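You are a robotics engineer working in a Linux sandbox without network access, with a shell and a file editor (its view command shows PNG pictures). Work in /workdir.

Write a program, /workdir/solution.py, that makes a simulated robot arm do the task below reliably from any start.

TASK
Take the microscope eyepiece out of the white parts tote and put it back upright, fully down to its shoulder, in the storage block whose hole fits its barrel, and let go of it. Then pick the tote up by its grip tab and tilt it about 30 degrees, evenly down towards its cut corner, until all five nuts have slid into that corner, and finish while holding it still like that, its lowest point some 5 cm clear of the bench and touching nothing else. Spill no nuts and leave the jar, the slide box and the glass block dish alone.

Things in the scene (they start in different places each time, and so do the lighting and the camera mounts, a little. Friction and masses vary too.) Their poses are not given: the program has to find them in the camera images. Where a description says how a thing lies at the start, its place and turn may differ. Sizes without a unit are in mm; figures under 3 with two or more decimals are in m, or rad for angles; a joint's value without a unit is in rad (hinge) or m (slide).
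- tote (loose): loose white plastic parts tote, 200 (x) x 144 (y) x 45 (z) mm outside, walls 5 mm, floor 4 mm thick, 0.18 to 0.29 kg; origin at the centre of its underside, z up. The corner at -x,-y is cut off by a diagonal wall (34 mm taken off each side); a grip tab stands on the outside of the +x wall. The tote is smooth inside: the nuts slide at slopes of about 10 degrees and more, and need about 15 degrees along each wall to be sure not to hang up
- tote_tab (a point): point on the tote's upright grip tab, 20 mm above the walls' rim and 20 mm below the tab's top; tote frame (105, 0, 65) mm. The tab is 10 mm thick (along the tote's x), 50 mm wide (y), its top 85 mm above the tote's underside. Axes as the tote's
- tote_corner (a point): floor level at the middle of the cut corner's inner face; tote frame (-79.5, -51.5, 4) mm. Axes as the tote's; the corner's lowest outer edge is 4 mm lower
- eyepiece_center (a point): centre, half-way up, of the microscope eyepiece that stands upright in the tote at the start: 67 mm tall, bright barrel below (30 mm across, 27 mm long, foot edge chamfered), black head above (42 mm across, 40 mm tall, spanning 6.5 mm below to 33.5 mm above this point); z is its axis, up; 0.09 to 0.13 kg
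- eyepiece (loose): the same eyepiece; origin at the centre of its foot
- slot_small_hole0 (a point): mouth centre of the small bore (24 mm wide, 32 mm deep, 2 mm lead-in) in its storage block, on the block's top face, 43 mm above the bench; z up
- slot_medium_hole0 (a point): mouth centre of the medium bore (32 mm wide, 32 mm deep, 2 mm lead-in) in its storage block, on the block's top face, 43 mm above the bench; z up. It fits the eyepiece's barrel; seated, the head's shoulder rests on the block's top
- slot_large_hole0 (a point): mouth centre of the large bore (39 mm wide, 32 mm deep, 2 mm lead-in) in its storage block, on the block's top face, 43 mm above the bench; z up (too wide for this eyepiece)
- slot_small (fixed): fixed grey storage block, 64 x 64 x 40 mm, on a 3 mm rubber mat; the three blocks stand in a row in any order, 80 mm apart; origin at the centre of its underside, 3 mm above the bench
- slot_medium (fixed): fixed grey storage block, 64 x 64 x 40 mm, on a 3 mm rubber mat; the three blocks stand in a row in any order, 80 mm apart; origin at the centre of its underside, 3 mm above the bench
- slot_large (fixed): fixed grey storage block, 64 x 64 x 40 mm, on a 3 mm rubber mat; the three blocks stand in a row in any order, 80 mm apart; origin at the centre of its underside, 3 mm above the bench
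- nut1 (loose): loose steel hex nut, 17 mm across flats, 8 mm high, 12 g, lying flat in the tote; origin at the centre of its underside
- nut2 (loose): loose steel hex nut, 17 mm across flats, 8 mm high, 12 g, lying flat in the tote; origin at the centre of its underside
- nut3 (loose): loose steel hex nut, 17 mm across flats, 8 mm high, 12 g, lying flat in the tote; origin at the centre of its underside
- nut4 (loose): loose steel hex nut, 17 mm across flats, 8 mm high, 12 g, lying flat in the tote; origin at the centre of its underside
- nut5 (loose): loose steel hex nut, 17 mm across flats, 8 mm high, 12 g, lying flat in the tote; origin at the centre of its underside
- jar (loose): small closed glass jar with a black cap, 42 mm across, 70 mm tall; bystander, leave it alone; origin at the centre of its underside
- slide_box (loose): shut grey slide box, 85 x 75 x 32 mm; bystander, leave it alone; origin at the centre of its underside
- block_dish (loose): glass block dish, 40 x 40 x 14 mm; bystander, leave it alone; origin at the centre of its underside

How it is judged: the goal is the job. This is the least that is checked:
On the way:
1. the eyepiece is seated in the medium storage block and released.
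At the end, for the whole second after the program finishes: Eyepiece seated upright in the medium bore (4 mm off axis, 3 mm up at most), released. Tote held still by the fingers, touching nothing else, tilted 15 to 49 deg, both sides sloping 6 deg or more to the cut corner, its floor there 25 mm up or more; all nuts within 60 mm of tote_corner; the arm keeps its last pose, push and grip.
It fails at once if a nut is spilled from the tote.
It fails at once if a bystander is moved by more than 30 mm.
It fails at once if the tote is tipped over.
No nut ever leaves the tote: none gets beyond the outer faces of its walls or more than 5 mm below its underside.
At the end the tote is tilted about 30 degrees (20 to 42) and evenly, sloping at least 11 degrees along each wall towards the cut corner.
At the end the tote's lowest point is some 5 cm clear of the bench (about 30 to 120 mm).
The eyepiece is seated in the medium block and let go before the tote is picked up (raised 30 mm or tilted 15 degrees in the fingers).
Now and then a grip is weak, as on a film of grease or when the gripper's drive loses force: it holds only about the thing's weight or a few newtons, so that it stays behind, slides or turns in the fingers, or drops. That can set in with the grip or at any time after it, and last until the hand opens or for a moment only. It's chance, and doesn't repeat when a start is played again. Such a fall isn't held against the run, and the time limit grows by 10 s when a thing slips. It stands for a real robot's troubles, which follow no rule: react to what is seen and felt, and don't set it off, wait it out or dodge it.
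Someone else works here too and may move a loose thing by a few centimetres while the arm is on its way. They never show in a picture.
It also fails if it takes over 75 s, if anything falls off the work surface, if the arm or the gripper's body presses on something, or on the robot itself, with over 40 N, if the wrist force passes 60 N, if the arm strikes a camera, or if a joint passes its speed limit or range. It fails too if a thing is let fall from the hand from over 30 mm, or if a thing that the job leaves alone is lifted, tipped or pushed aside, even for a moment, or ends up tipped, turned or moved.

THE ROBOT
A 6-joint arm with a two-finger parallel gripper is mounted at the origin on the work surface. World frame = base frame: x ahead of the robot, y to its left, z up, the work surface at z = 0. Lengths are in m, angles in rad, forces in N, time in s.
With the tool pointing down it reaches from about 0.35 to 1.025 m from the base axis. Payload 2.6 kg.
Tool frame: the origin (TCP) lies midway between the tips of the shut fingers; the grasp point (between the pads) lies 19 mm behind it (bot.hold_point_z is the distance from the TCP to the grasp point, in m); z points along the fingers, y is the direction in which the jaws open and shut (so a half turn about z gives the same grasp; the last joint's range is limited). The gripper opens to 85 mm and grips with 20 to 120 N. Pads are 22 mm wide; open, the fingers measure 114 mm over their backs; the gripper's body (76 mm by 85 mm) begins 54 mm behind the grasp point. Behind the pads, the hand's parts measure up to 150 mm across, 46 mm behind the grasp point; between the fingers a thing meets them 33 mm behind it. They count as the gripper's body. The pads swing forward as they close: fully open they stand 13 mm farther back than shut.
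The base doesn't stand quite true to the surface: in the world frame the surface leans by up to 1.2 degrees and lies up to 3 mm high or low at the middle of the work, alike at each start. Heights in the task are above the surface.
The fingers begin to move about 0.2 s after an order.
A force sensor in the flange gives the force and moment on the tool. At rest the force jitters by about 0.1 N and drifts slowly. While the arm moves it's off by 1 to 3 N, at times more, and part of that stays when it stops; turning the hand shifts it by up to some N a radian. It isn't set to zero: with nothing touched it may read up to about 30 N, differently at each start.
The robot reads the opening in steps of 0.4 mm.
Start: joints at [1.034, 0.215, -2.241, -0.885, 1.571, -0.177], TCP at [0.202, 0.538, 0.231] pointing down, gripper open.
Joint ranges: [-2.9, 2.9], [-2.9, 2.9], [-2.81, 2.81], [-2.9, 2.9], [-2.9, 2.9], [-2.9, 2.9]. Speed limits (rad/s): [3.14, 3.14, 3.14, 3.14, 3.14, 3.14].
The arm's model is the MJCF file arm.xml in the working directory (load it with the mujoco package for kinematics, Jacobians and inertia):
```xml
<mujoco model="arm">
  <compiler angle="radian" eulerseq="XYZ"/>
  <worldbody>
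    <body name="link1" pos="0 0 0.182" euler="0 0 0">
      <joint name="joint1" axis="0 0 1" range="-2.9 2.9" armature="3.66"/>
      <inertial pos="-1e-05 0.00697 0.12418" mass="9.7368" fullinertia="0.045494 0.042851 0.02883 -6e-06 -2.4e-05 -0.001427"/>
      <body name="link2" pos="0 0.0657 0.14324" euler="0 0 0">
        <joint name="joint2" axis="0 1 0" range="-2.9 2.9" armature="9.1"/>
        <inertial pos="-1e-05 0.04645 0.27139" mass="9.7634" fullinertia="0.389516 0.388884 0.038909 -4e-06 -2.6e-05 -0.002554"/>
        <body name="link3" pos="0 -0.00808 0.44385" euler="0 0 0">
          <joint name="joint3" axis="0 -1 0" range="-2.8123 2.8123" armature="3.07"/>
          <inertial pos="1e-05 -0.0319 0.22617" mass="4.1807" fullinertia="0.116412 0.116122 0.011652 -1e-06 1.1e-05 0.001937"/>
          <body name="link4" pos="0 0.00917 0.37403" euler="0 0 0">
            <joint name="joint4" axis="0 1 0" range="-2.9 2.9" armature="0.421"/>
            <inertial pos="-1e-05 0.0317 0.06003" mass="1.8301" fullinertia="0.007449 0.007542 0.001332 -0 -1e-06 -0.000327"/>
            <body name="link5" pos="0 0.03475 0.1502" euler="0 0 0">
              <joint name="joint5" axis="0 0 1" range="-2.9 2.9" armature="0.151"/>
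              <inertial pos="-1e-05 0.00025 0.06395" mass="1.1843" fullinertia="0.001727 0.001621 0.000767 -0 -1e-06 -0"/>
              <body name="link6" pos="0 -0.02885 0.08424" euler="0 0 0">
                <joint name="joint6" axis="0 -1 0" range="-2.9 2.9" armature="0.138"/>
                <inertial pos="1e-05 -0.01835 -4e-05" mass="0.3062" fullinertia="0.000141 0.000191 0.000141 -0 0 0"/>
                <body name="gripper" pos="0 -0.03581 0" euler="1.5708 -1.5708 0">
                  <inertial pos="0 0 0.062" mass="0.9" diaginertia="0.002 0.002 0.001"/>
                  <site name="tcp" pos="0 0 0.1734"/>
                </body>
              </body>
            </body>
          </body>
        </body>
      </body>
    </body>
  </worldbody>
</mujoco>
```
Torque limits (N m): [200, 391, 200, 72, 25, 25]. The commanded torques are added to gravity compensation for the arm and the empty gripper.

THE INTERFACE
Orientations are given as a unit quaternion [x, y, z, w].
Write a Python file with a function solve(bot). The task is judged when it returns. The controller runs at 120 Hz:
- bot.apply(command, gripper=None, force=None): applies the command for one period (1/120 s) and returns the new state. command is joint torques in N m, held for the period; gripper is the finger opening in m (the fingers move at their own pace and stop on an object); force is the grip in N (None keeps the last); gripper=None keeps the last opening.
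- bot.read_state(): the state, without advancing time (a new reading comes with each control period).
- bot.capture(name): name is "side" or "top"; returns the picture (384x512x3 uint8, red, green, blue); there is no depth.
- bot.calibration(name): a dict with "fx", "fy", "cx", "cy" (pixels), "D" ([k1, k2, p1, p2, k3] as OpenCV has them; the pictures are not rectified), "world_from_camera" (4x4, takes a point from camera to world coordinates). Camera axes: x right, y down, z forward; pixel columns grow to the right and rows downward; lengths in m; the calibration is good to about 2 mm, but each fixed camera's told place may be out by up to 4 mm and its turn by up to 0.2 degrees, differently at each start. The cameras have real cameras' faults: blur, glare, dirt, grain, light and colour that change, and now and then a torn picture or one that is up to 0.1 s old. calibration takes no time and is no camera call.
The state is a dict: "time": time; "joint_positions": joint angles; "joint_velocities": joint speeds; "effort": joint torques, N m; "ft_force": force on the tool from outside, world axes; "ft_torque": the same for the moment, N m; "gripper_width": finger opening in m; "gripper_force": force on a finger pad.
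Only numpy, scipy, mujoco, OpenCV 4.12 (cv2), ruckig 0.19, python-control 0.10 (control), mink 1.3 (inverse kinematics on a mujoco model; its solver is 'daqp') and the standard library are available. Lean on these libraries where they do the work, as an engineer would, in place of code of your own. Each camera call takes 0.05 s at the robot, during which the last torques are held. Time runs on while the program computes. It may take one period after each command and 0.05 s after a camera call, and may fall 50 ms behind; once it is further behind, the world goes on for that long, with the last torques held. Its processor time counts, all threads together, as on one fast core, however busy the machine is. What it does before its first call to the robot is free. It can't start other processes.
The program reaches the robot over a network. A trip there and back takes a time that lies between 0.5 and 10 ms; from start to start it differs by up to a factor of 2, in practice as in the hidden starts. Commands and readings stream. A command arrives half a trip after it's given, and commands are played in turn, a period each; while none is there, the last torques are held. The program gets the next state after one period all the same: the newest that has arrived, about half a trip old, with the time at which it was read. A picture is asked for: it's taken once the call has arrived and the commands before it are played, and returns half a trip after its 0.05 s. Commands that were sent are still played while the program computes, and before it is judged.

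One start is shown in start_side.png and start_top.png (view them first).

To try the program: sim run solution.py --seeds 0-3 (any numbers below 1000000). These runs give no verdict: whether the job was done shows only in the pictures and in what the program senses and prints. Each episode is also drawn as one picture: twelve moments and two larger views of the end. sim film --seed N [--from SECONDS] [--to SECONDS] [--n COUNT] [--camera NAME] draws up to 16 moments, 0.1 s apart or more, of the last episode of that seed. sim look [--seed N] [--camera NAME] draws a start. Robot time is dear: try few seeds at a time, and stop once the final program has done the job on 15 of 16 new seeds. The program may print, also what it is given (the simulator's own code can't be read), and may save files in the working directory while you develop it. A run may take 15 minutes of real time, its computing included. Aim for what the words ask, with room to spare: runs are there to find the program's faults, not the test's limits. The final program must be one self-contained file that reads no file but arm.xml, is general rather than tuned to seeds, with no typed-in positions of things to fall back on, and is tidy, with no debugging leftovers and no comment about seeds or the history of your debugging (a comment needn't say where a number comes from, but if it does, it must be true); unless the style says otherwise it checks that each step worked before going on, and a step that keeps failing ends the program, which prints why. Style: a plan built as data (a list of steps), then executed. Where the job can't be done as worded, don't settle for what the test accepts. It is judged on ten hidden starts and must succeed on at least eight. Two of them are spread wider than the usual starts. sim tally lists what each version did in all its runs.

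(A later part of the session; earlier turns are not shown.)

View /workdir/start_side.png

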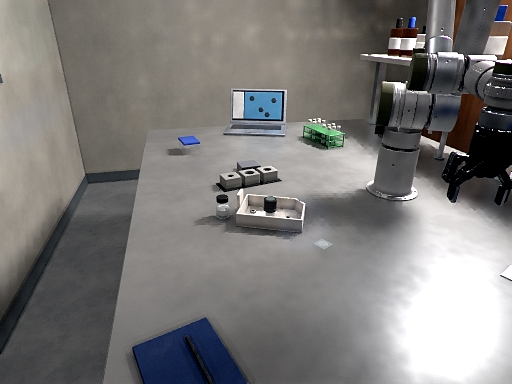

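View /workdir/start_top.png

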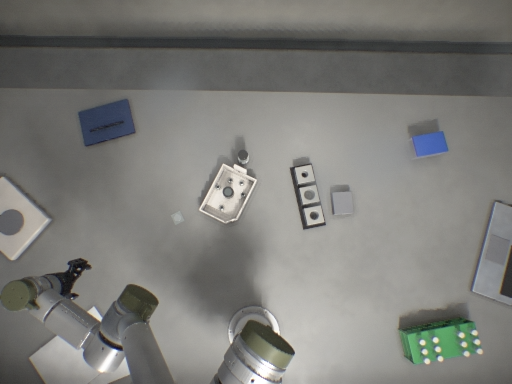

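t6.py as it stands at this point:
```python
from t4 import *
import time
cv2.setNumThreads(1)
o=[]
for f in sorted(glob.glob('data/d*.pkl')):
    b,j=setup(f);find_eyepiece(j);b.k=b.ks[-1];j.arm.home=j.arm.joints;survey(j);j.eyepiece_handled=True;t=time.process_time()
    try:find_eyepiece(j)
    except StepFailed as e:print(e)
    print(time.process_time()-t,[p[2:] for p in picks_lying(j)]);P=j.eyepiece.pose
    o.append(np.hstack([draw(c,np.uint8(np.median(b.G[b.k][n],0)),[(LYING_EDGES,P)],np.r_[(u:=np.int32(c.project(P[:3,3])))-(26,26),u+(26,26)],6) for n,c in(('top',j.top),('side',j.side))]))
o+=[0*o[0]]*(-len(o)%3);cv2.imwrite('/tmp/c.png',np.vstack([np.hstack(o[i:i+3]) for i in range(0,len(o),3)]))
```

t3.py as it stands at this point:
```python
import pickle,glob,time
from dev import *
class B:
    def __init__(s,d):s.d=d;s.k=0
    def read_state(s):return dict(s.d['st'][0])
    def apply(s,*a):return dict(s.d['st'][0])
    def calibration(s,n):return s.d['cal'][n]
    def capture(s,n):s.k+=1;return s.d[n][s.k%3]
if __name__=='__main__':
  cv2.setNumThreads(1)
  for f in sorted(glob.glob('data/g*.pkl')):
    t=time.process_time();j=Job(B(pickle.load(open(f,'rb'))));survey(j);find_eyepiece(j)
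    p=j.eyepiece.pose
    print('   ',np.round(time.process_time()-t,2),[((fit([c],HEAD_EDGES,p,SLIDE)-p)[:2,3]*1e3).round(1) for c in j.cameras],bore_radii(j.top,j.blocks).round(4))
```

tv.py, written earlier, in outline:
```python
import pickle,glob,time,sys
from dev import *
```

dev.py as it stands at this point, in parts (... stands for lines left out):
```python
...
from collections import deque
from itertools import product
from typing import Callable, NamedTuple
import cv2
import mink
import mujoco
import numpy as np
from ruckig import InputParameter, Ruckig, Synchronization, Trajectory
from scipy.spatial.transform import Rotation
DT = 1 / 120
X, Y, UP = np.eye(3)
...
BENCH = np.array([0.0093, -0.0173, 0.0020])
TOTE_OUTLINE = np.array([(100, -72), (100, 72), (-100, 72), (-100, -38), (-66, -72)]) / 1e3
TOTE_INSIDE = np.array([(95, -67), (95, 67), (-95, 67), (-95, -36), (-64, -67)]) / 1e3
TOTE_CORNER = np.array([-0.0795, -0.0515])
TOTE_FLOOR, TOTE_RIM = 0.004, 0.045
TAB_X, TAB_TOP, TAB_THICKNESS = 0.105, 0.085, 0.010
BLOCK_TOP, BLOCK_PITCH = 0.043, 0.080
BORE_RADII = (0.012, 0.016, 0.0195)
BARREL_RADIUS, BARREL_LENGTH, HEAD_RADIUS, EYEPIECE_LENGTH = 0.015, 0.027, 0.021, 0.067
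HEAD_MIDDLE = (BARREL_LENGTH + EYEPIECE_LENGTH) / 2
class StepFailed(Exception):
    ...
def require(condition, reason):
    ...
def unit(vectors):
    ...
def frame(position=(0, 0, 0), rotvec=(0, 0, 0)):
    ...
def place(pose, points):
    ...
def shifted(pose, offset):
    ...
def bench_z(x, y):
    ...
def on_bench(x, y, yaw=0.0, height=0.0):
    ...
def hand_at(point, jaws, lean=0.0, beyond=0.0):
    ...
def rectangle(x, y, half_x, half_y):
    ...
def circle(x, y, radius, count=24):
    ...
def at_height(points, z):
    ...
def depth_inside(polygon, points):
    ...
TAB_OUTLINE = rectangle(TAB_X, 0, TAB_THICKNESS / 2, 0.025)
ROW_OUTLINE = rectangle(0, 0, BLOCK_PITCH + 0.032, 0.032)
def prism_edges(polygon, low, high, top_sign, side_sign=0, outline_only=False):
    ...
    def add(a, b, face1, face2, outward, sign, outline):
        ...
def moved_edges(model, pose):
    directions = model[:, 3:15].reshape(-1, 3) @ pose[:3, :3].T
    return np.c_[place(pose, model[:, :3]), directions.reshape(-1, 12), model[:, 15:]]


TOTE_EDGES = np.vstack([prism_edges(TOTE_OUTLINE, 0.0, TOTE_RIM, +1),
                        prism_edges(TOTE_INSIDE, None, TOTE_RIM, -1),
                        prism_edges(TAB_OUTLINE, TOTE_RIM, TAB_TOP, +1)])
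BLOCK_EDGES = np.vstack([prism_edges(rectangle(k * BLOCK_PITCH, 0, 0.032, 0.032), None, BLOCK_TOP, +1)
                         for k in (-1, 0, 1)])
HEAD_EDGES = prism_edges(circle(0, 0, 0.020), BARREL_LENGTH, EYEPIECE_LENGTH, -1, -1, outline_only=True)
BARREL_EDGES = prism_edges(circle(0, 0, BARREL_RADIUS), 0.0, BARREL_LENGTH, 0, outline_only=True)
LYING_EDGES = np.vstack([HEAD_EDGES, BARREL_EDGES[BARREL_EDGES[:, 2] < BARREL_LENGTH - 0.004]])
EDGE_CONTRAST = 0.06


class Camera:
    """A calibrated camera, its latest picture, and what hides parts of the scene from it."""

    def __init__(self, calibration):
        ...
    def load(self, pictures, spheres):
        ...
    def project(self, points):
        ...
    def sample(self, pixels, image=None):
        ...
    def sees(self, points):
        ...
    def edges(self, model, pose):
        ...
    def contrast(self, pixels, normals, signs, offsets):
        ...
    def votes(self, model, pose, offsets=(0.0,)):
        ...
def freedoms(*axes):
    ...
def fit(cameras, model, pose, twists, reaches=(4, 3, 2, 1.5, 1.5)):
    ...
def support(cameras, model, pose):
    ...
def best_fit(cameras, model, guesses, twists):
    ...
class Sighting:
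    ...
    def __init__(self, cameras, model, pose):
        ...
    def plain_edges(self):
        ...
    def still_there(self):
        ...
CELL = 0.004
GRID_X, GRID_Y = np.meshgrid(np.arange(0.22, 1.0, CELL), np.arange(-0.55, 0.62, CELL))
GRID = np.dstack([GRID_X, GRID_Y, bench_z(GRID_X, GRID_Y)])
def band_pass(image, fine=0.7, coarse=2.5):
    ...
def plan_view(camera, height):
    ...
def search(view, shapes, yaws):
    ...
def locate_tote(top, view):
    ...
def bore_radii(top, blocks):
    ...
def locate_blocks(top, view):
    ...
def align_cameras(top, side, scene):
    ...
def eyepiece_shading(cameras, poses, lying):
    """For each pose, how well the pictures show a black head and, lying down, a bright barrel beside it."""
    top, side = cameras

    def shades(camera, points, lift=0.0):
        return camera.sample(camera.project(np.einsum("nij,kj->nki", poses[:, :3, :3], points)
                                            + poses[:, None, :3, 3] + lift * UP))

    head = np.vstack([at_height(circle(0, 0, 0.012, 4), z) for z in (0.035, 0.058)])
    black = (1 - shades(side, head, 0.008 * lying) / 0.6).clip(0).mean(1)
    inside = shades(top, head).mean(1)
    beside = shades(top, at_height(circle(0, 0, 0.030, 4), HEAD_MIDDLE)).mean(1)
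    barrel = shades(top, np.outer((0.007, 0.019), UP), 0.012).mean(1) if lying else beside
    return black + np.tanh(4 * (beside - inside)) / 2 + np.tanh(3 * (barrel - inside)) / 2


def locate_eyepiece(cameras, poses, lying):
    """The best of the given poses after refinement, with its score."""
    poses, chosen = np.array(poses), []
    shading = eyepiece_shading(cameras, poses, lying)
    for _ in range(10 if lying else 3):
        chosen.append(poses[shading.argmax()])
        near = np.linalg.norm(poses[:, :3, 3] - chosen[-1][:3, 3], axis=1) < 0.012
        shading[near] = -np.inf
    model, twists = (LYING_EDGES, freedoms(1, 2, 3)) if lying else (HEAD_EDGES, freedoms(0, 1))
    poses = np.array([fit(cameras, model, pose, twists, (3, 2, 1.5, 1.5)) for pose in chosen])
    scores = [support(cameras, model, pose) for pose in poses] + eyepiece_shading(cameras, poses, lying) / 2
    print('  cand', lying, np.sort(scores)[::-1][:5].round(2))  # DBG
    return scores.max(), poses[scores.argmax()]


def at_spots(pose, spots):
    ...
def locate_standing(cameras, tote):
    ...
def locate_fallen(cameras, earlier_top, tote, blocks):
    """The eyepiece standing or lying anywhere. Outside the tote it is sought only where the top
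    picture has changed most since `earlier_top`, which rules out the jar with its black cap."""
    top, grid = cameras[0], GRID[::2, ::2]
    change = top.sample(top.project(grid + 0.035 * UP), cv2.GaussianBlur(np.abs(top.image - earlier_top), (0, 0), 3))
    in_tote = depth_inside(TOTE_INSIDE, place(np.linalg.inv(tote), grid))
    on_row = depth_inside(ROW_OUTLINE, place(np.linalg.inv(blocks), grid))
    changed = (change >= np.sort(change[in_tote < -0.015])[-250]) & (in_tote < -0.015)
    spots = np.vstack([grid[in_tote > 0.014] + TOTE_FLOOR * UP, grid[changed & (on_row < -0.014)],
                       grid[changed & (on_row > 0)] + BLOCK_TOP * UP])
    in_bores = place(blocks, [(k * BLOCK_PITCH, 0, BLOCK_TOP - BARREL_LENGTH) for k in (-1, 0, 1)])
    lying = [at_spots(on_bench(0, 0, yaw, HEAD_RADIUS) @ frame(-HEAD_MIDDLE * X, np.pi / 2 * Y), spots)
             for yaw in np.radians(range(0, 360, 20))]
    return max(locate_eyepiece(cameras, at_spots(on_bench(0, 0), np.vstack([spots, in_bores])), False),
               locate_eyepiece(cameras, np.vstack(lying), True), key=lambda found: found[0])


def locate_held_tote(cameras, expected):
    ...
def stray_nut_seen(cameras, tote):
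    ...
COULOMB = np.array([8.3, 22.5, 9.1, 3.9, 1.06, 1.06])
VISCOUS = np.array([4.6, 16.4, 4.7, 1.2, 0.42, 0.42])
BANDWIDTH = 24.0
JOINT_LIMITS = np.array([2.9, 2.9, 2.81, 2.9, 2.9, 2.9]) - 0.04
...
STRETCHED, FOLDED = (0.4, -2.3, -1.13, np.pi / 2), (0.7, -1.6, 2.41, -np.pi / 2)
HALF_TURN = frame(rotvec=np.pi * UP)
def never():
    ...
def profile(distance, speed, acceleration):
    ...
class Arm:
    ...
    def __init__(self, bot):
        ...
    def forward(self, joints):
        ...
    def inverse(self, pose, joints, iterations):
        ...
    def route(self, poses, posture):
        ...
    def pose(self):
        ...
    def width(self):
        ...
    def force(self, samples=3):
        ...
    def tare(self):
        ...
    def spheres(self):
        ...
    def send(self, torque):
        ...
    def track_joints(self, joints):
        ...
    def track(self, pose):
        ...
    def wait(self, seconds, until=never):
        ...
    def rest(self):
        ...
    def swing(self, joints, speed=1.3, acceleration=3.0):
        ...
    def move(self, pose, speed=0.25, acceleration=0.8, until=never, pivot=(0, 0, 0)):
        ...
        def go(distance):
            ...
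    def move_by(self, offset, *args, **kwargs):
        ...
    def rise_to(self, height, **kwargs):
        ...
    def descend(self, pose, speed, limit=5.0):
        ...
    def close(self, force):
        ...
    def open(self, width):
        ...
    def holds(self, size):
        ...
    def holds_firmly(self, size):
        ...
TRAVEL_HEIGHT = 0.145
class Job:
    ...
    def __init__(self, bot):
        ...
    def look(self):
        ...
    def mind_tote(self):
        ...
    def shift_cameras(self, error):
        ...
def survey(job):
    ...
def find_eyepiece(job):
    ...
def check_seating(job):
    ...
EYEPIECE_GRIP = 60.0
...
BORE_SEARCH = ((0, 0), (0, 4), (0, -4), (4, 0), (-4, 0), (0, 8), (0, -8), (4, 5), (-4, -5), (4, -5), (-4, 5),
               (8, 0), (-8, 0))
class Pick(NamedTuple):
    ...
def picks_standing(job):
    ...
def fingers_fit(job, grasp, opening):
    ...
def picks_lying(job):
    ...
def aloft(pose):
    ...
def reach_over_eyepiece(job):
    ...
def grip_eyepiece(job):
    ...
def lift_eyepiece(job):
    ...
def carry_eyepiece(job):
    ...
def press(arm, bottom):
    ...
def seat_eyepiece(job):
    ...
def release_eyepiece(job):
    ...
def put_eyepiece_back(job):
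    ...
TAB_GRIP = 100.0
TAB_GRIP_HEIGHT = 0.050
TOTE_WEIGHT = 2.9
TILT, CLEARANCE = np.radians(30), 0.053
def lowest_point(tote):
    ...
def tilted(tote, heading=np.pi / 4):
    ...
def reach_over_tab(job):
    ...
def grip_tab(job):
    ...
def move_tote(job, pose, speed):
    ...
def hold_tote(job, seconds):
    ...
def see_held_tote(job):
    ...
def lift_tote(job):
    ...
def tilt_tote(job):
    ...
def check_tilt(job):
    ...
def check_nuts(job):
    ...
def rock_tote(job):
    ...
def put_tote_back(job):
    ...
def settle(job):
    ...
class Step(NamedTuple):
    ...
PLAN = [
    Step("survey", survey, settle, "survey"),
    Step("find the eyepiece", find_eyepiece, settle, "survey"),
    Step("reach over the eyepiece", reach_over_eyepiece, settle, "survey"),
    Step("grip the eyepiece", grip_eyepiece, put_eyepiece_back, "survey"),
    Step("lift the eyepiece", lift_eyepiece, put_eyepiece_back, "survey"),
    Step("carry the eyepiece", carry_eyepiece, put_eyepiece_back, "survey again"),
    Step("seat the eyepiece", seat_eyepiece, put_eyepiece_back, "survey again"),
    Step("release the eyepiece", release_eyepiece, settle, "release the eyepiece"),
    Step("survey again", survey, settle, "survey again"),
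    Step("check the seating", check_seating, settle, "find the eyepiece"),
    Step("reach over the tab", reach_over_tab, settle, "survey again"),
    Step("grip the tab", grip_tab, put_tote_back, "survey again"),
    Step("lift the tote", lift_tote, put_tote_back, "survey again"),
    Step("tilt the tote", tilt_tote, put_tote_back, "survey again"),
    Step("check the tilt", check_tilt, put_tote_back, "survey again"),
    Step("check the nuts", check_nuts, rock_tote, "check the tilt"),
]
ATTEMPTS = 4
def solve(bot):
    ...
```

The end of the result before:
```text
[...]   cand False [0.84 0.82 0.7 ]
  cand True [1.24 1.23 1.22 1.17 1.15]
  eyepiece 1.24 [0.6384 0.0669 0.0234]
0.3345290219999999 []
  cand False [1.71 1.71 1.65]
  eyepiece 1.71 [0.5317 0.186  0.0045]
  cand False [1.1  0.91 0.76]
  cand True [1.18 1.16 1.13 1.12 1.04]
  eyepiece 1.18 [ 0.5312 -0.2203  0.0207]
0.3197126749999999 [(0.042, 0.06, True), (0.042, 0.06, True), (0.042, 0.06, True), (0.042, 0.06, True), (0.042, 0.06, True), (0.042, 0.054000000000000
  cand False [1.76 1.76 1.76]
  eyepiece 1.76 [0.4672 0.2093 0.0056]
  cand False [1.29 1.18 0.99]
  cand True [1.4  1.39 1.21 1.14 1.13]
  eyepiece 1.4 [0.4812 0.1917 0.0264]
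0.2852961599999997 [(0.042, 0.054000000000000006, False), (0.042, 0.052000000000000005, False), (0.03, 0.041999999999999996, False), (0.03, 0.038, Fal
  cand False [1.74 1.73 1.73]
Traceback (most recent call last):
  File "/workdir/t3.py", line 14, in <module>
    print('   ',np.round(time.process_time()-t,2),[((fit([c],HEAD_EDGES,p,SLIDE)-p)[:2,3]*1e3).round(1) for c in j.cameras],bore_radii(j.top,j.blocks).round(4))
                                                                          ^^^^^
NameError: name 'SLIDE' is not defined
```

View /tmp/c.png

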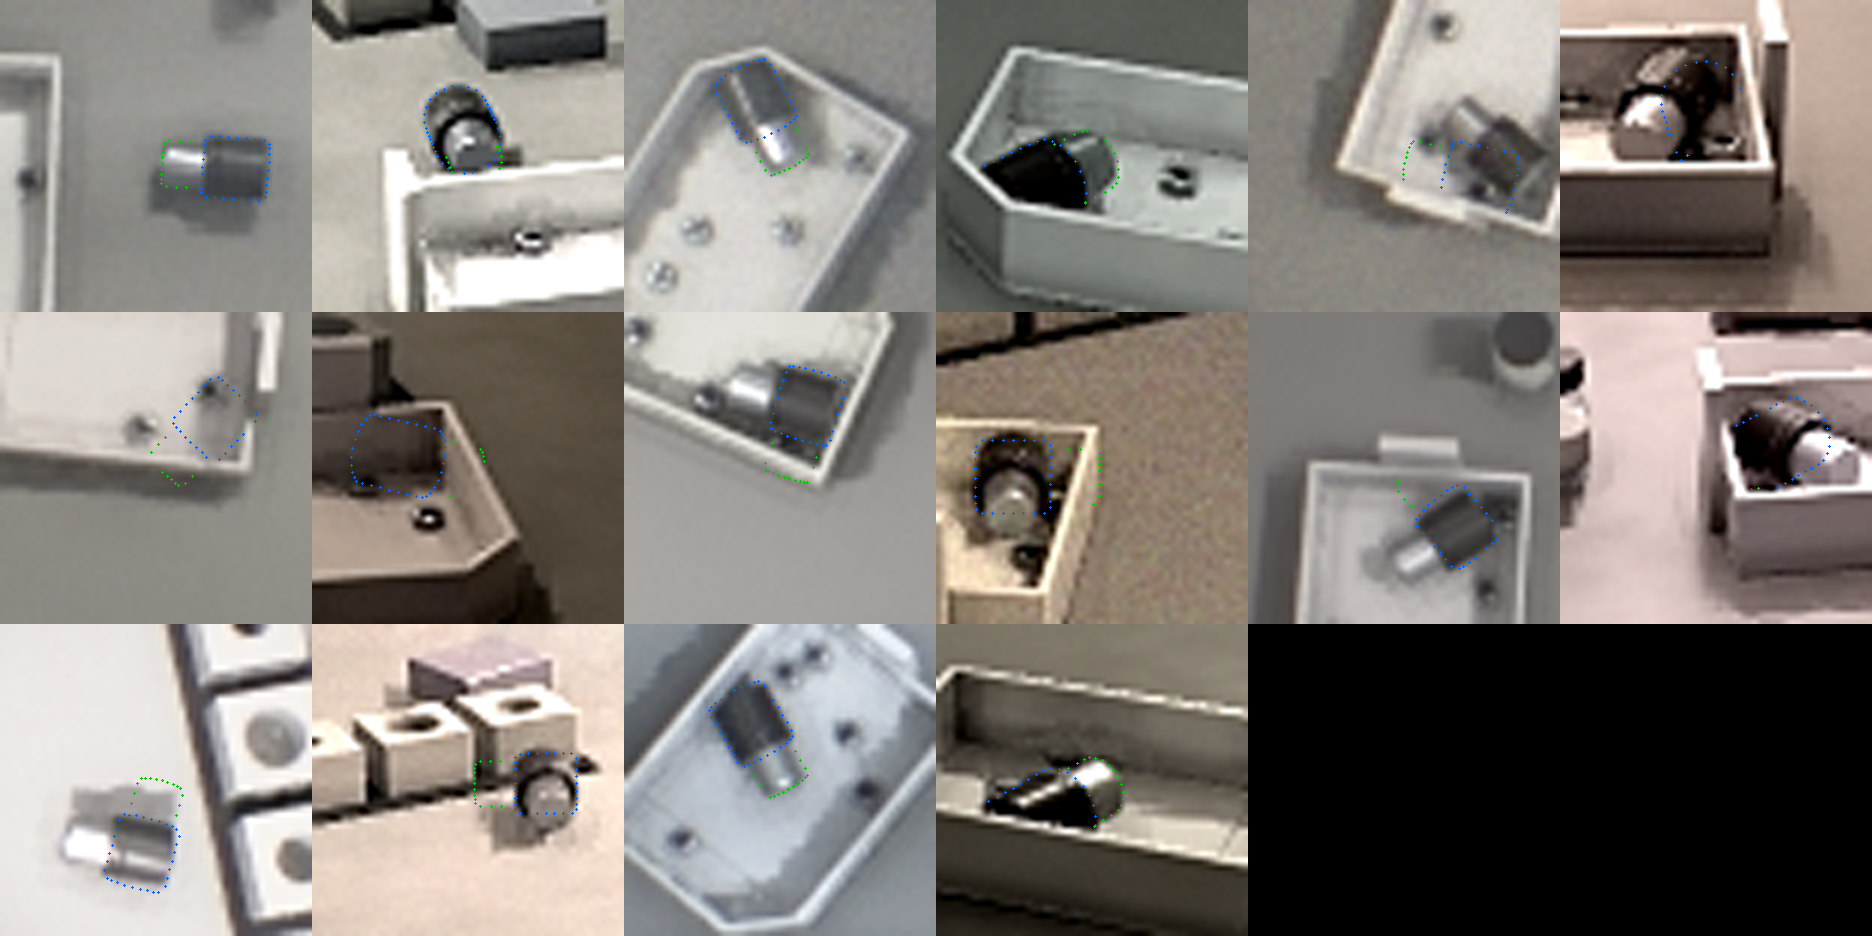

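```bash
cd /workdir; python - <<'E'
s=open('dev.py').read()
s=s.replace('''    barrel = shades(top, np.outer((0.007, 0.019), UP), 0.012).mean(1) if lying else beside
    return black + np.tanh(4 * (beside - inside)) / 2 + np.tanh(3 * (barrel - inside)) / 2
''','''    score = black + np.tanh(4 * (beside - inside)) / 2
    if not lying:
        return score + 0.5
    left, gleam, right = shades(top, list(product([0], (-0.012, 0, 0.012), (0.006, 0.013, 0.020))), 0.01).reshape(-1, 3, 3).swapaxes(0, 1)
    return (score + np.tanh(3 * (gleam.mean(1) - inside)) / 2
            + np.tanh(8 * np.median(gleam - np.maximum(left, right), axis=1)) * 0.7)
''')
s=s.replace('''    return max(locate_eyepiece(cameras, at_spots(on_bench(0, 0), np.vstack([spots, in_bores])), False),
               locate_eyepiece(cameras, np.vstack(lying), True)''','''    lying = np.vstack(lying)
    foot, head = (depth_inside(TOTE_INSIDE, place(np.linalg.inv(tote), lying[:, :3, 3] + z * lying[:, :3, 2]))
                  for z in (0, HEAD_MIDDLE))
    return max(locate_eyepiece(cameras, at_spots(on_bench(0, 0), np.vstack([spots, in_bores])), False),
               locate_eyepiece(cameras, lying[foot * np.sign(head) > 0.008], True)''')
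s=s.replace("np.radians(range(0, 360, 20))]\n    lying =","np.radians(range(0, 360, 15))]\n    lying =")
open('dev.py','w').write(s)
E
python t6.py | grep -v tote | cut -c1-150; sed -i 's/SLIDE/freedoms(0,1)/' t3.py; python t3.py | grep  eyep
```

View /tmp/c.png

```text
  cand False [1.8 1.8 1.8]
  eyepiece 1.8 [0.5327 0.1123 0.0043]
  cand False [1.01 0.96 0.92]
  cand True [1.64 1.12 1.05 1.05 0.95]
  eyepiece 1.64 [ 0.5454 -0.0311  0.0208]
0.43712563299999996 [(0.042, 0.06, True), (0.042, 0.06, True), (0.042, 0.06, True), (0.042, 0.06, True), (0.042, 0.06, True), (0.042, 0.05400000000000
  cand False [1.79 1.79 1.09]
  eyepiece 1.79 [0.4985 0.2688 0.0052]
  cand False [1.19 1.09 0.88]
  cand True [1.77 1.22 1.17 1.17 1.11]
  eyepiece 1.77 [0.4956 0.2446 0.0262]
0.383202775 [(0.03, 0.041999999999999996, False), (0.03, 0.038, False)]
  cand False [1.49 1.46 1.45]
  eyepiece 1.49 [0.5467 0.2213 0.0043]
  cand False [1.25 1.14 0.81]
  cand True [1.59 1.23 1.14 1.08 1.06]
  eyepiece 1.59 [0.5143 0.1995 0.0258]
0.3540433799999998 [(0.042, 0.054000000000000006, False), (0.042, 0.052000000000000005, False), (0.03, 0.041999999999999996, False), (0.03, 0.038, Fal
  cand False [1.79 1.79 1.29]
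  eyepiece 1.79 [0.5235 0.1075 0.0045]
  cand False [0.82 0.73 0.72]
  cand True [1.37 0.94 0.83 0.81 0.81]
  eyepiece 1.37 [ 0.4739 -0.2835  0.0215]
0.46911220600000014 [(0.042, 0.06, True), (0.042, 0.06, True), (0.042, 0.06, True), (0.042, 0.06, True), (0.042, 0.06, True), (0.042, 0.05400000000000
  cand False [1.83 1.83 1.83]
  eyepiece 1.83 [0.6063 0.0529 0.0029]
  cand False [1.13 0.92 0.79]
  cand True [1.61 1.38 1.12 1.11 0.98]
  eyepiece 1.61 [0.5619 0.071  0.0247]
0.3479911959999997 []
  cand False [1.55 1.55 1.38]
  eyepiece 1.55 [0.5676 0.0795 0.0036]
  cand False [0.94 0.86 0.75]
  cand True [1.5  1.43 1.31 1.29 1.23]
  eyepiece 1.5 [0.5721 0.0734 0.0246]
0.3657317659999997 [(0.042, 0.052000000000000005, False), (0.03, 0.041999999999999996, False), (0.03, 0.038, False)]
  cand False [1.75 1.75 1.3 ]
  eyepiece 1.75 [0.5316 0.1852 0.0045]
  cand False [1.16 0.96 0.87]
  cand True [1.49 1.08 1.03 1.   0.99]
  eyepiece 1.49 [ 0.4936 -0.1588  0.0214]
0.4338447820000013 [(0.042, 0.06, True), (0.042, 0.06, True), (0.042, 0.06, True), (0.042, 0.06, True), (0.042, 0.06, True), (0.042, 0.054000000000000
  cand False [1.78 1.78 1.78]
  eyepiece 1.78 [0.4673 0.2096 0.0056]
  cand False [1.05 0.98 0.95]
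  cand True [1.73 1.69 1.35 1.16 1.1 ]
  eyepiece 1.73 [0.4808 0.1951 0.0264]
0.33652320500000066 [(0.042, 0.054000000000000006, False), (0.042, 0.052000000000000005, False), (0.03, 0.041999999999999996, False), (0.03, 0.038, Fa
  eyepiece 1.77 [0.5894 0.1655 0.0034]
  eyepiece 1.83 [0.5681 0.2458 0.004 ]
  eyepiece 1.76 [0.5873 0.0857 0.0033]
  eyepiece 1.87 [0.5674 0.0103 0.0035]
  eyepiece 1.84 [0.6199 0.0726 0.0027]
  eyepiece 1.69 [0.5005 0.2208 0.0051]
  eyepiece 1.79 [0.6112 0.112  0.0029]
  eyepiece 1.81 [0.4566 0.2021 0.0058]
  eyepiece 1.85 [0.5743 0.0834 0.0035]
  eyepiece 1.86 [0.4789 0.1124 0.0052]
  eyepiece 1.83 [0.5874 0.0163 0.0032]
  eyepiece 1.79 [0.5353 0.0667 0.0042]
  eyepiece 1.75 [0.5349 0.2407 0.0045]
  eyepiece 1.8 [0.4988 0.2696 0.0052]
  eyepiece 1.8 [0.5326 0.1123 0.0043]
  eyepiece 1.8 [0.5234 0.1075 0.0045]
  eyepiece 1.52 [0.5467 0.2218 0.0043]
  eyepiece 1.82 [0.6066 0.053  0.0029]
  eyepiece 1.75 [0.5316 0.1853 0.0045]
  eyepiece 1.55 [0.5676 0.0793 0.0036]
  eyepiece 1.8 [0.4675 0.2098 0.0056]
  eyepiece 1.76 [0.5917 0.1172 0.0033]
  eyepiece 1.68 [0.5487 0.065  0.0039]
  eyepiece 1.89 [0.5202 0.1567 0.0046]
```

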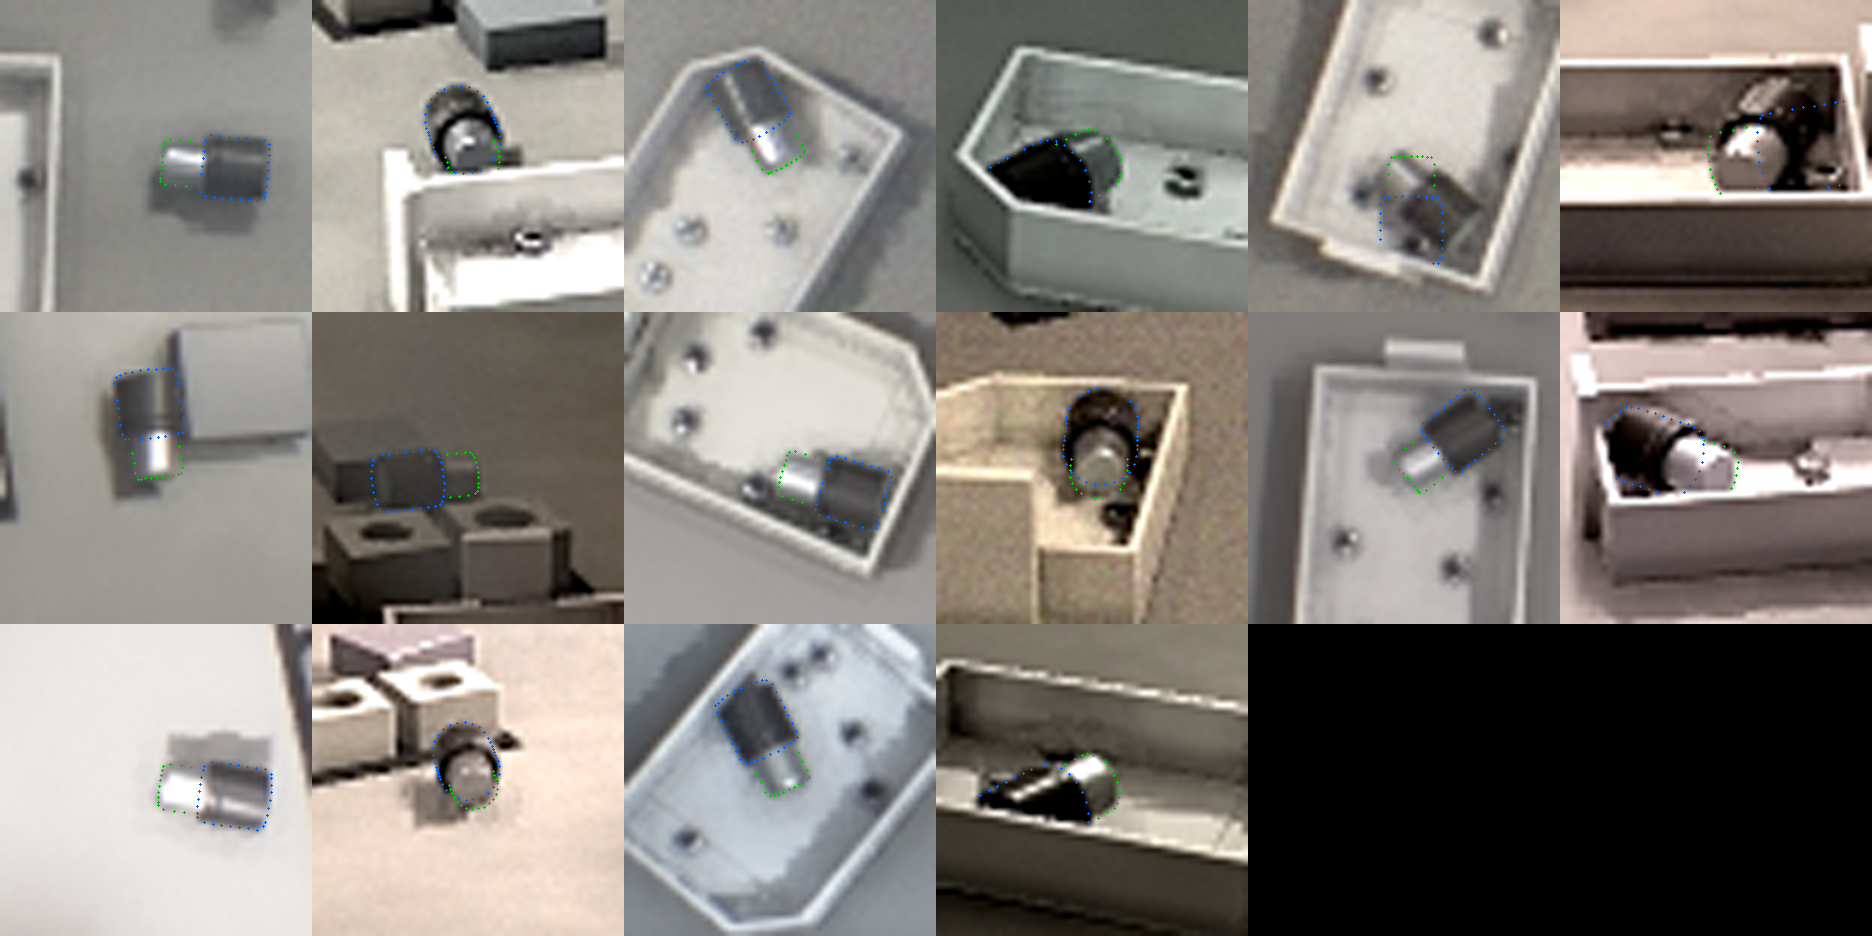

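```bash
cd /workdir; cat > t7.py <<'E'
from t3 import *
from tv import draw
F=sorted(glob.glob('data/g*.pkl'));o=[]
for i in (16,19,22):
    d=pickle.load(open(F[i],'rb'));j=Job(B(d));survey(j);find_eyepiece(j);P=j.eyepiece.pose
    print([np.nanmean(c.votes(HEAD_EDGES,P)).round(2) for c in j.cameras])
    o.append(np.hstack([draw(c,np.uint8(np.median(d[n],0)),[(HEAD_EDGES,P)],np.r_[(u:=np.int32(c.project(P[:3,3]+.04*UP)))-(30,22),u+(30,22)],10) for n,c in(('top',j.top),('side',j.side))]))
cv2.imwrite('/tmp/c.png',np.vstack(o))
E
python t7.py
```

View /tmp/c.png

```text
  tote 0.79 [0.5416 0.1868] 161
  cand False [1.52 1.45 1.44]
  eyepiece 1.52 [0.5467 0.2218 0.0043]
[np.float64(0.5), np.float64(0.75)]
  tote 0.88 [0.5353 0.0673] -3
  cand False [1.55 1.55 1.37]
  eyepiece 1.55 [0.5676 0.0793 0.0036]
[np.float64(1.0), np.float64(0.59)]
  tote 0.77 [0.5417 0.0902] 82
  cand False [1.68 1.68 1.68]
  eyepiece 1.68 [0.5487 0.065  0.0039]
[np.float64(0.99), np.float64(0.7)]
```

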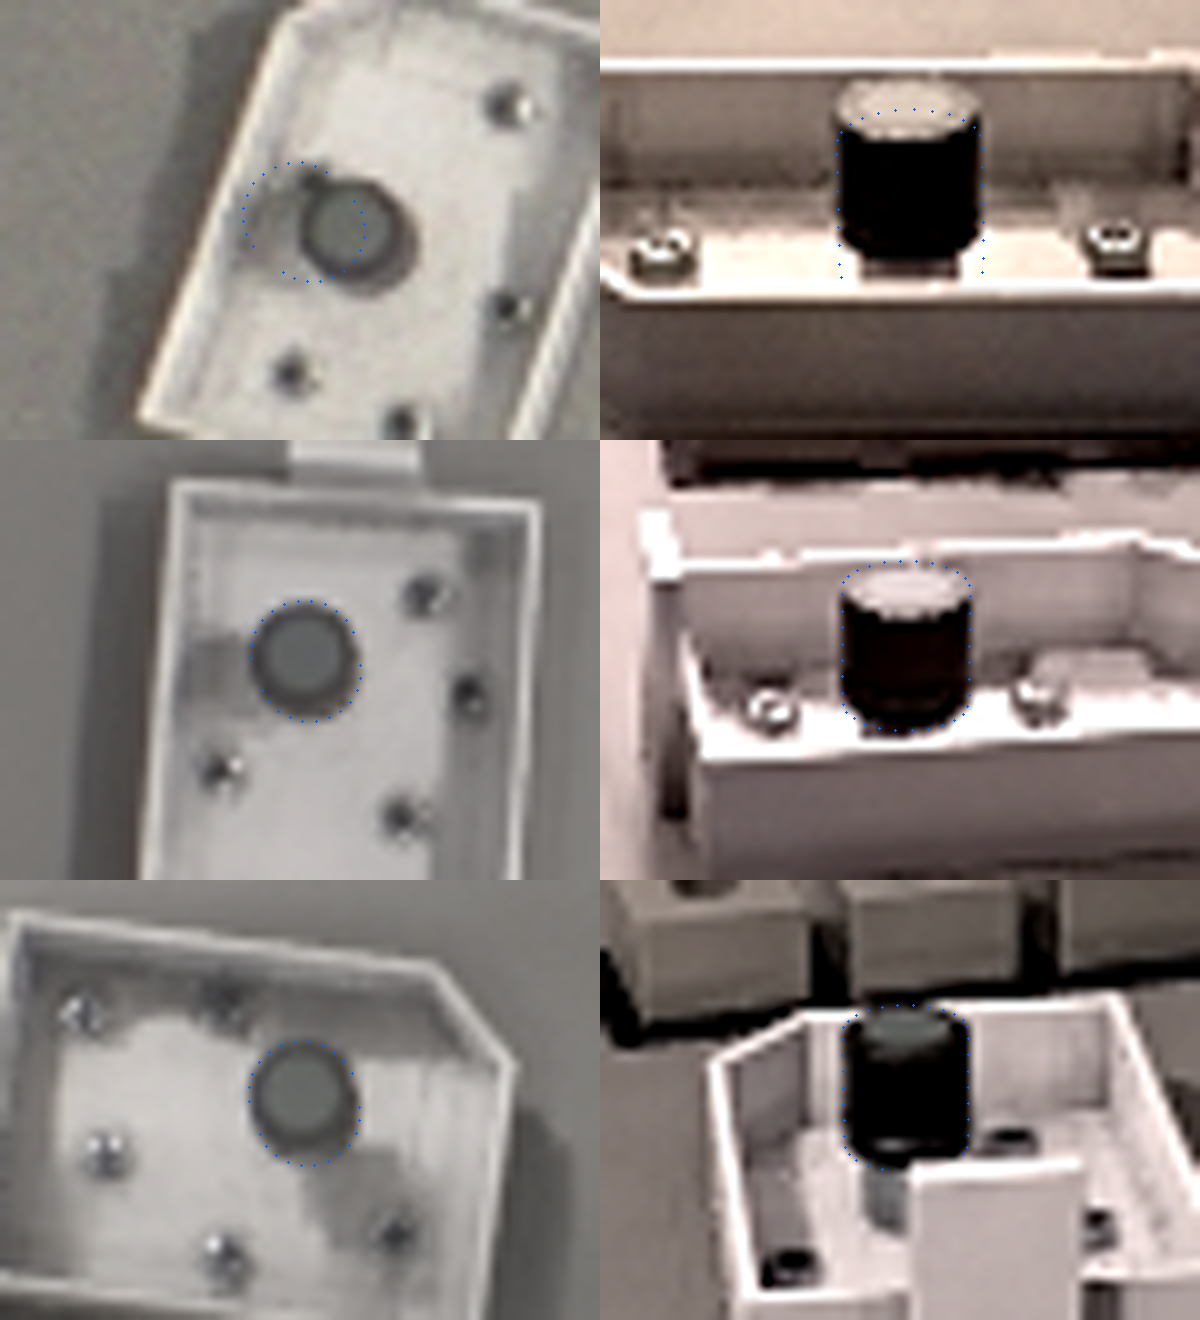

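```bash
cd /workdir; python - <<'E'
s=open('dev.py').read()
a=s.index('HEAD_EDGES = ');b=s.index('EDGE_CONTRAST =')
s=s[:a]+'''HEAD_OUTLINE = prism_edges(circle(0, 0, 0.020), BARREL_LENGTH, EYEPIECE_LENGTH, -1, -1, outline_only=True)
BARREL_OUTLINE = prism_edges(circle(0, 0, BARREL_RADIUS), 0.0, BARREL_LENGTH, 0, outline_only=True)
LYING_EDGES = np.vstack([HEAD_OUTLINE, BARREL_OUTLINE[BARREL_OUTLINE[:, 2] < BARREL_LENGTH - 0.004]])


def standing_edges():
    """The lens may glint in a view from the side, so the top's far edge counts as dark only from above."""
    dark = HEAD_OUTLINE.copy()
    on_top = dark[:, 2] > EYEPIECE_LENGTH - 1e-6
    either = dark[on_top]
    either[:, 15] = 0
    dark[on_top, 6:9] += 0.8 * dark[on_top, 9:12]
    return np.vstack([dark, either])


STANDING_EDGES = standing_edges()
'''+s[b:]
s=s.replace('HEAD_EDGES','STANDING_EDGES')
s=s.replace('''    beside = shades(top, at_height(circle(0, 0, 0.030, 4), HEAD_MIDDLE)).mean(1)
    score = black + np.tanh(4 * (beside - inside)) / 2
    if not lying:
        return score + 0.5
''','''    beside = shades(top, at_height(circle(0, 0, 0.030, 4 if lying else 8), HEAD_MIDDLE))
    score = black + np.tanh(4 * (beside - inside[:, None])).mean(1) * (0.5 if lying else 1.2)
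    if not lying:
        return score
''').replace("for z in (0.035, 0.058)]","for z in (0.035, 0.054)]").replace("range(10 if lying else 3)","range(12 if lying else 5)")
s=s.replace("    job.eyepiece = Sighting(job.cameras, STANDING_EDGES, pose)","    job.eyepiece = Sighting(job.cameras, STANDING_EDGES if pose[2, 2] > 0.7 else LYING_EDGES, pose)")
open('dev.py','w').write(s)
E
sed -i 's/HEAD_EDGES/STANDING_EDGES/g' t3.py t7.py;python t6.py | grep -E "cand|eyep" | cut -c1-150;  python t3.py | grep -E "cand|eyep|array" | paste - - - | cut -c1-170
```

```text
  cand False [1.91 1.91 1.91 1.91 1.91]
  eyepiece 1.91 [0.5325 0.1122 0.0043]
  cand False [0.99 0.85 0.84 0.82 0.63]
  cand True [1.62 1.08 0.98 0.97 0.97]
  eyepiece 1.62 [ 0.5454 -0.0311  0.0208]
  cand False [1.74 1.74 1.15 1.09 0.95]
  eyepiece 1.74 [0.4985 0.2689 0.0052]
  cand False [1.18 0.95 0.93 0.91 0.54]
  cand True [1.84 1.17 1.14 1.13 1.06]
  eyepiece 1.84 [0.4956 0.2446 0.0262]
  cand False [1.67 1.64 1.63 1.62 1.42]
  eyepiece 1.67 [0.5429 0.2039 0.0043]
  cand False [1.07 0.98 0.91 0.77 0.6 ]
  cand True [1.54 1.17 1.16 1.02 1.02]
  eyepiece 1.54 [0.5143 0.1995 0.0258]
  cand False [1.91 1.91 1.91 1.64 0.99]
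  eyepiece 1.91 [0.5236 0.1075 0.0045]
  cand False [0.8  0.7  0.62 0.6  0.57]
  cand True [1.33 0.9  0.82 0.81 0.81]
  eyepiece 1.33 [ 0.4739 -0.2835  0.0215]
  cand False [1.95 1.95 1.95 1.95 1.95]
  eyepiece 1.95 [0.6063 0.0536 0.0029]
  cand False [1.06 0.91 0.72 0.66 0.66]
  cand True [1.57 1.25 1.15 1.08 1.04]
  eyepiece 1.57 [0.561  0.0725 0.0247]
  cand False [1.76 1.76 1.76 1.76 1.08]
  eyepiece 1.76 [0.5676 0.0796 0.0036]
  cand False [0.96 0.92 0.88 0.79 0.71]
  cand True [1.46 1.46 1.29 1.26 1.18]
  eyepiece 1.46 [0.5721 0.0734 0.0246]
  cand False [1.85 1.85 1.84 1.83 1.62]
  eyepiece 1.85 [0.5317 0.1853 0.0045]
  cand False [1.23 1.12 0.86 0.83 0.57]
  cand True [1.47 1.07 1.   0.98 0.94]
  eyepiece 1.47 [ 0.4936 -0.1588  0.0214]
  cand False [1.89 1.89 1.89 1.73 1.02]
  eyepiece 1.89 [0.4672 0.2092 0.0056]
  cand False [1.31 0.91 0.76 0.57 0.57]
  cand True [1.68 1.27 1.1  1.05 1.03]
  eyepiece 1.68 [0.4815 0.1946 0.0264]
  cand False [1.92 1.92 1.92 1.91 1.91]	  eyepiece 1.92 [0.5875 0.1673 0.0035]	    0.58 [array([-0.2,  0.2]), array([-0.2, -1.8])] [0.0158 0.0197 0.0119]
  cand False [1.93 1.93 1.92 1.92 1.92]	  eyepiece 1.93 [0.5681 0.2468 0.004 ]	    0.49 [array([ 0.2, -0.1]), array([-0.9, -2.8])] [0.019  0.0155 0.012 ]
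  cand False [1.97 1.97 1.97 1.97 1.21]	  eyepiece 1.97 [0.5872 0.0858 0.0033]	    0.47 [array([ 0.4, -0.1]), array([-0.2, -0.1])] [0.0194 0.0118 0.0158]
  cand False [1.99 1.99 1.99 1.98 1.4 ]	  eyepiece 1.99 [0.567  0.0099 0.0035]	    0.46 [array([0.9, 0.5]), array([-0.5, -1. ])] [0.0155 0.0191 0.0116]
  cand False [1.95 1.95 1.95 1.95 1.12]	  eyepiece 1.95 [0.6184 0.0731 0.0027]	    0.45 [array([0.4, 0.4]), array([ 1.8, -1.1])] [0.0108 0.0196 0.0158]
  cand False [1.77 1.77 1.77 1.77 0.62]	  eyepiece 1.77 [0.5005 0.2208 0.0051]	    0.48 [array([1. , 1.2]), array([-0.7, -1.6])] [0.0112 0.0154 0.0197]
  cand False [1.91 1.9  1.9  1.88 1.67]	  eyepiece 1.91 [0.6113 0.1126 0.0029]	    0.48 [array([0.6, 0.4]), array([-0.4, -1.3])] [0.0115 0.0195 0.0157]
  cand False [1.94 1.93 1.93 1.93 1.92]	  eyepiece 1.94 [0.4561 0.202  0.0058]	    0.38 [array([0.7, 0. ]), array([ 0.2, -0.3])] [0.0156 0.0194 0.0119]
  cand False [1.97 1.97 1.97 1.96 1.18]	  eyepiece 1.97 [0.574  0.0834 0.0035]	    0.38 [array([ 0.4, -0.1]), array([ 0.2, -0.3])] [0.0195 0.0114 0.0157]
  cand False [1.96 1.96 1.96 1.96 1.95]	  eyepiece 1.96 [0.4793 0.1123 0.0052]	    0.37 [array([0.4, 0.3]), array([-0.5, -0.4])] [0.015 0.019 0.011]
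  cand False [1.98 1.98 1.98 1.98 1.98]	  eyepiece 1.98 [0.5874 0.0161 0.0032]	    0.39 [array([0.1, 0.1]), array([-0.2, -0.5])] [0.0119 0.0157 0.0195]
  cand False [1.87 1.87 1.87 1.87 1.87]	  eyepiece 1.87 [0.5353 0.0668 0.0042]	    0.43 [array([-0.3,  0.3]), array([ 0. , -1.4])] [0.011  0.0155 0.0189]
  cand False [1.88 1.88 1.87 1.87 1.87]	  eyepiece 1.88 [0.5353 0.2419 0.0045]	    0.45 [array([ 0.8, -0.4]), array([-0.9, -1.9])] [0.0154 0.0196 0.0116]
  cand False [1.73 1.73 1.29 1.13 0.95]	  eyepiece 1.73 [0.4985 0.2689 0.0052]	    0.45 [array([0.5, 0.6]), array([-0.3, -1. ])] [0.0119 0.0197 0.016 ]
  cand False [1.91 1.91 1.91 1.91 1.91]	  eyepiece 1.91 [0.5326 0.1123 0.0043]	    0.45 [array([0.2, 0.2]), array([-0.2, -0.7])] [0.012  0.0197 0.0162]
  cand False [1.91 1.91 1.91 1.91 1.07]	  eyepiece 1.91 [0.5235 0.1081 0.0045]	    0.46 [array([ 0.5, -0.7]), array([-0.3, -1. ])] [0.0198 0.0161 0.0123]
  cand False [1.67 1.61 1.61 1.6  1.44]	  eyepiece 1.67 [0.5425 0.2037 0.0043]	    0.55 [array([-1.8, -3. ]), array([-2.2, -1.8])] [0.0158 0.0196 0.0115]
  cand False [1.96 1.96 1.96 1.96 1.96]	  eyepiece 1.96 [0.6062 0.053  0.0029]	    0.46 [array([ 0., -0.]), array([-0. ,  0.1])] [0.0199 0.0116 0.0158]
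  cand False [1.85 1.85 1.84 1.83 1.62]	  eyepiece 1.85 [0.5316 0.1855 0.0045]	    0.44 [array([1.1, 0.1]), array([-0.7, -1.4])] [0.015  0.0192 0.0115]
  cand False [1.76 1.76 1.76 1.76 1.07]	  eyepiece 1.76 [0.5676 0.0794 0.0036]	    0.45 [array([-0.4,  0.5]), array([0.2, 0.1])] [0.0164 0.0198 0.0116]
  cand False [1.9  1.9  1.9  1.9  1.75]	  eyepiece 1.9 [0.4671 0.2089 0.0056]	    0.44 [array([ 0.2, -0. ]), array([0.1, 0.5])] [0.0159 0.0113 0.0196]
  cand False [1.72 1.72 1.72 1.13 1.07]	  eyepiece 1.72 [0.5917 0.1174 0.0033]	    0.45 [array([0.9, 0.5]), array([-0.6, -1.9])] [0.0118 0.0197 0.0159]
  cand False [1.88 1.88 1.88 1.88 1.06]	  eyepiece 1.88 [0.5487 0.0649 0.0039]	    0.44 [array([0.8, 0.2]), array([-0.3, -0.3])] [0.0155 0.0194 0.0116]
  cand False [1.99 1.99 1.99 1.99 1.87]	  eyepiece 1.99 [0.5202 0.1579 0.0046]	    0.45 [array([ 0.4, -1. ]), array([-0.7, -2.4])] [0.0159 0.0198 0.0121]
```

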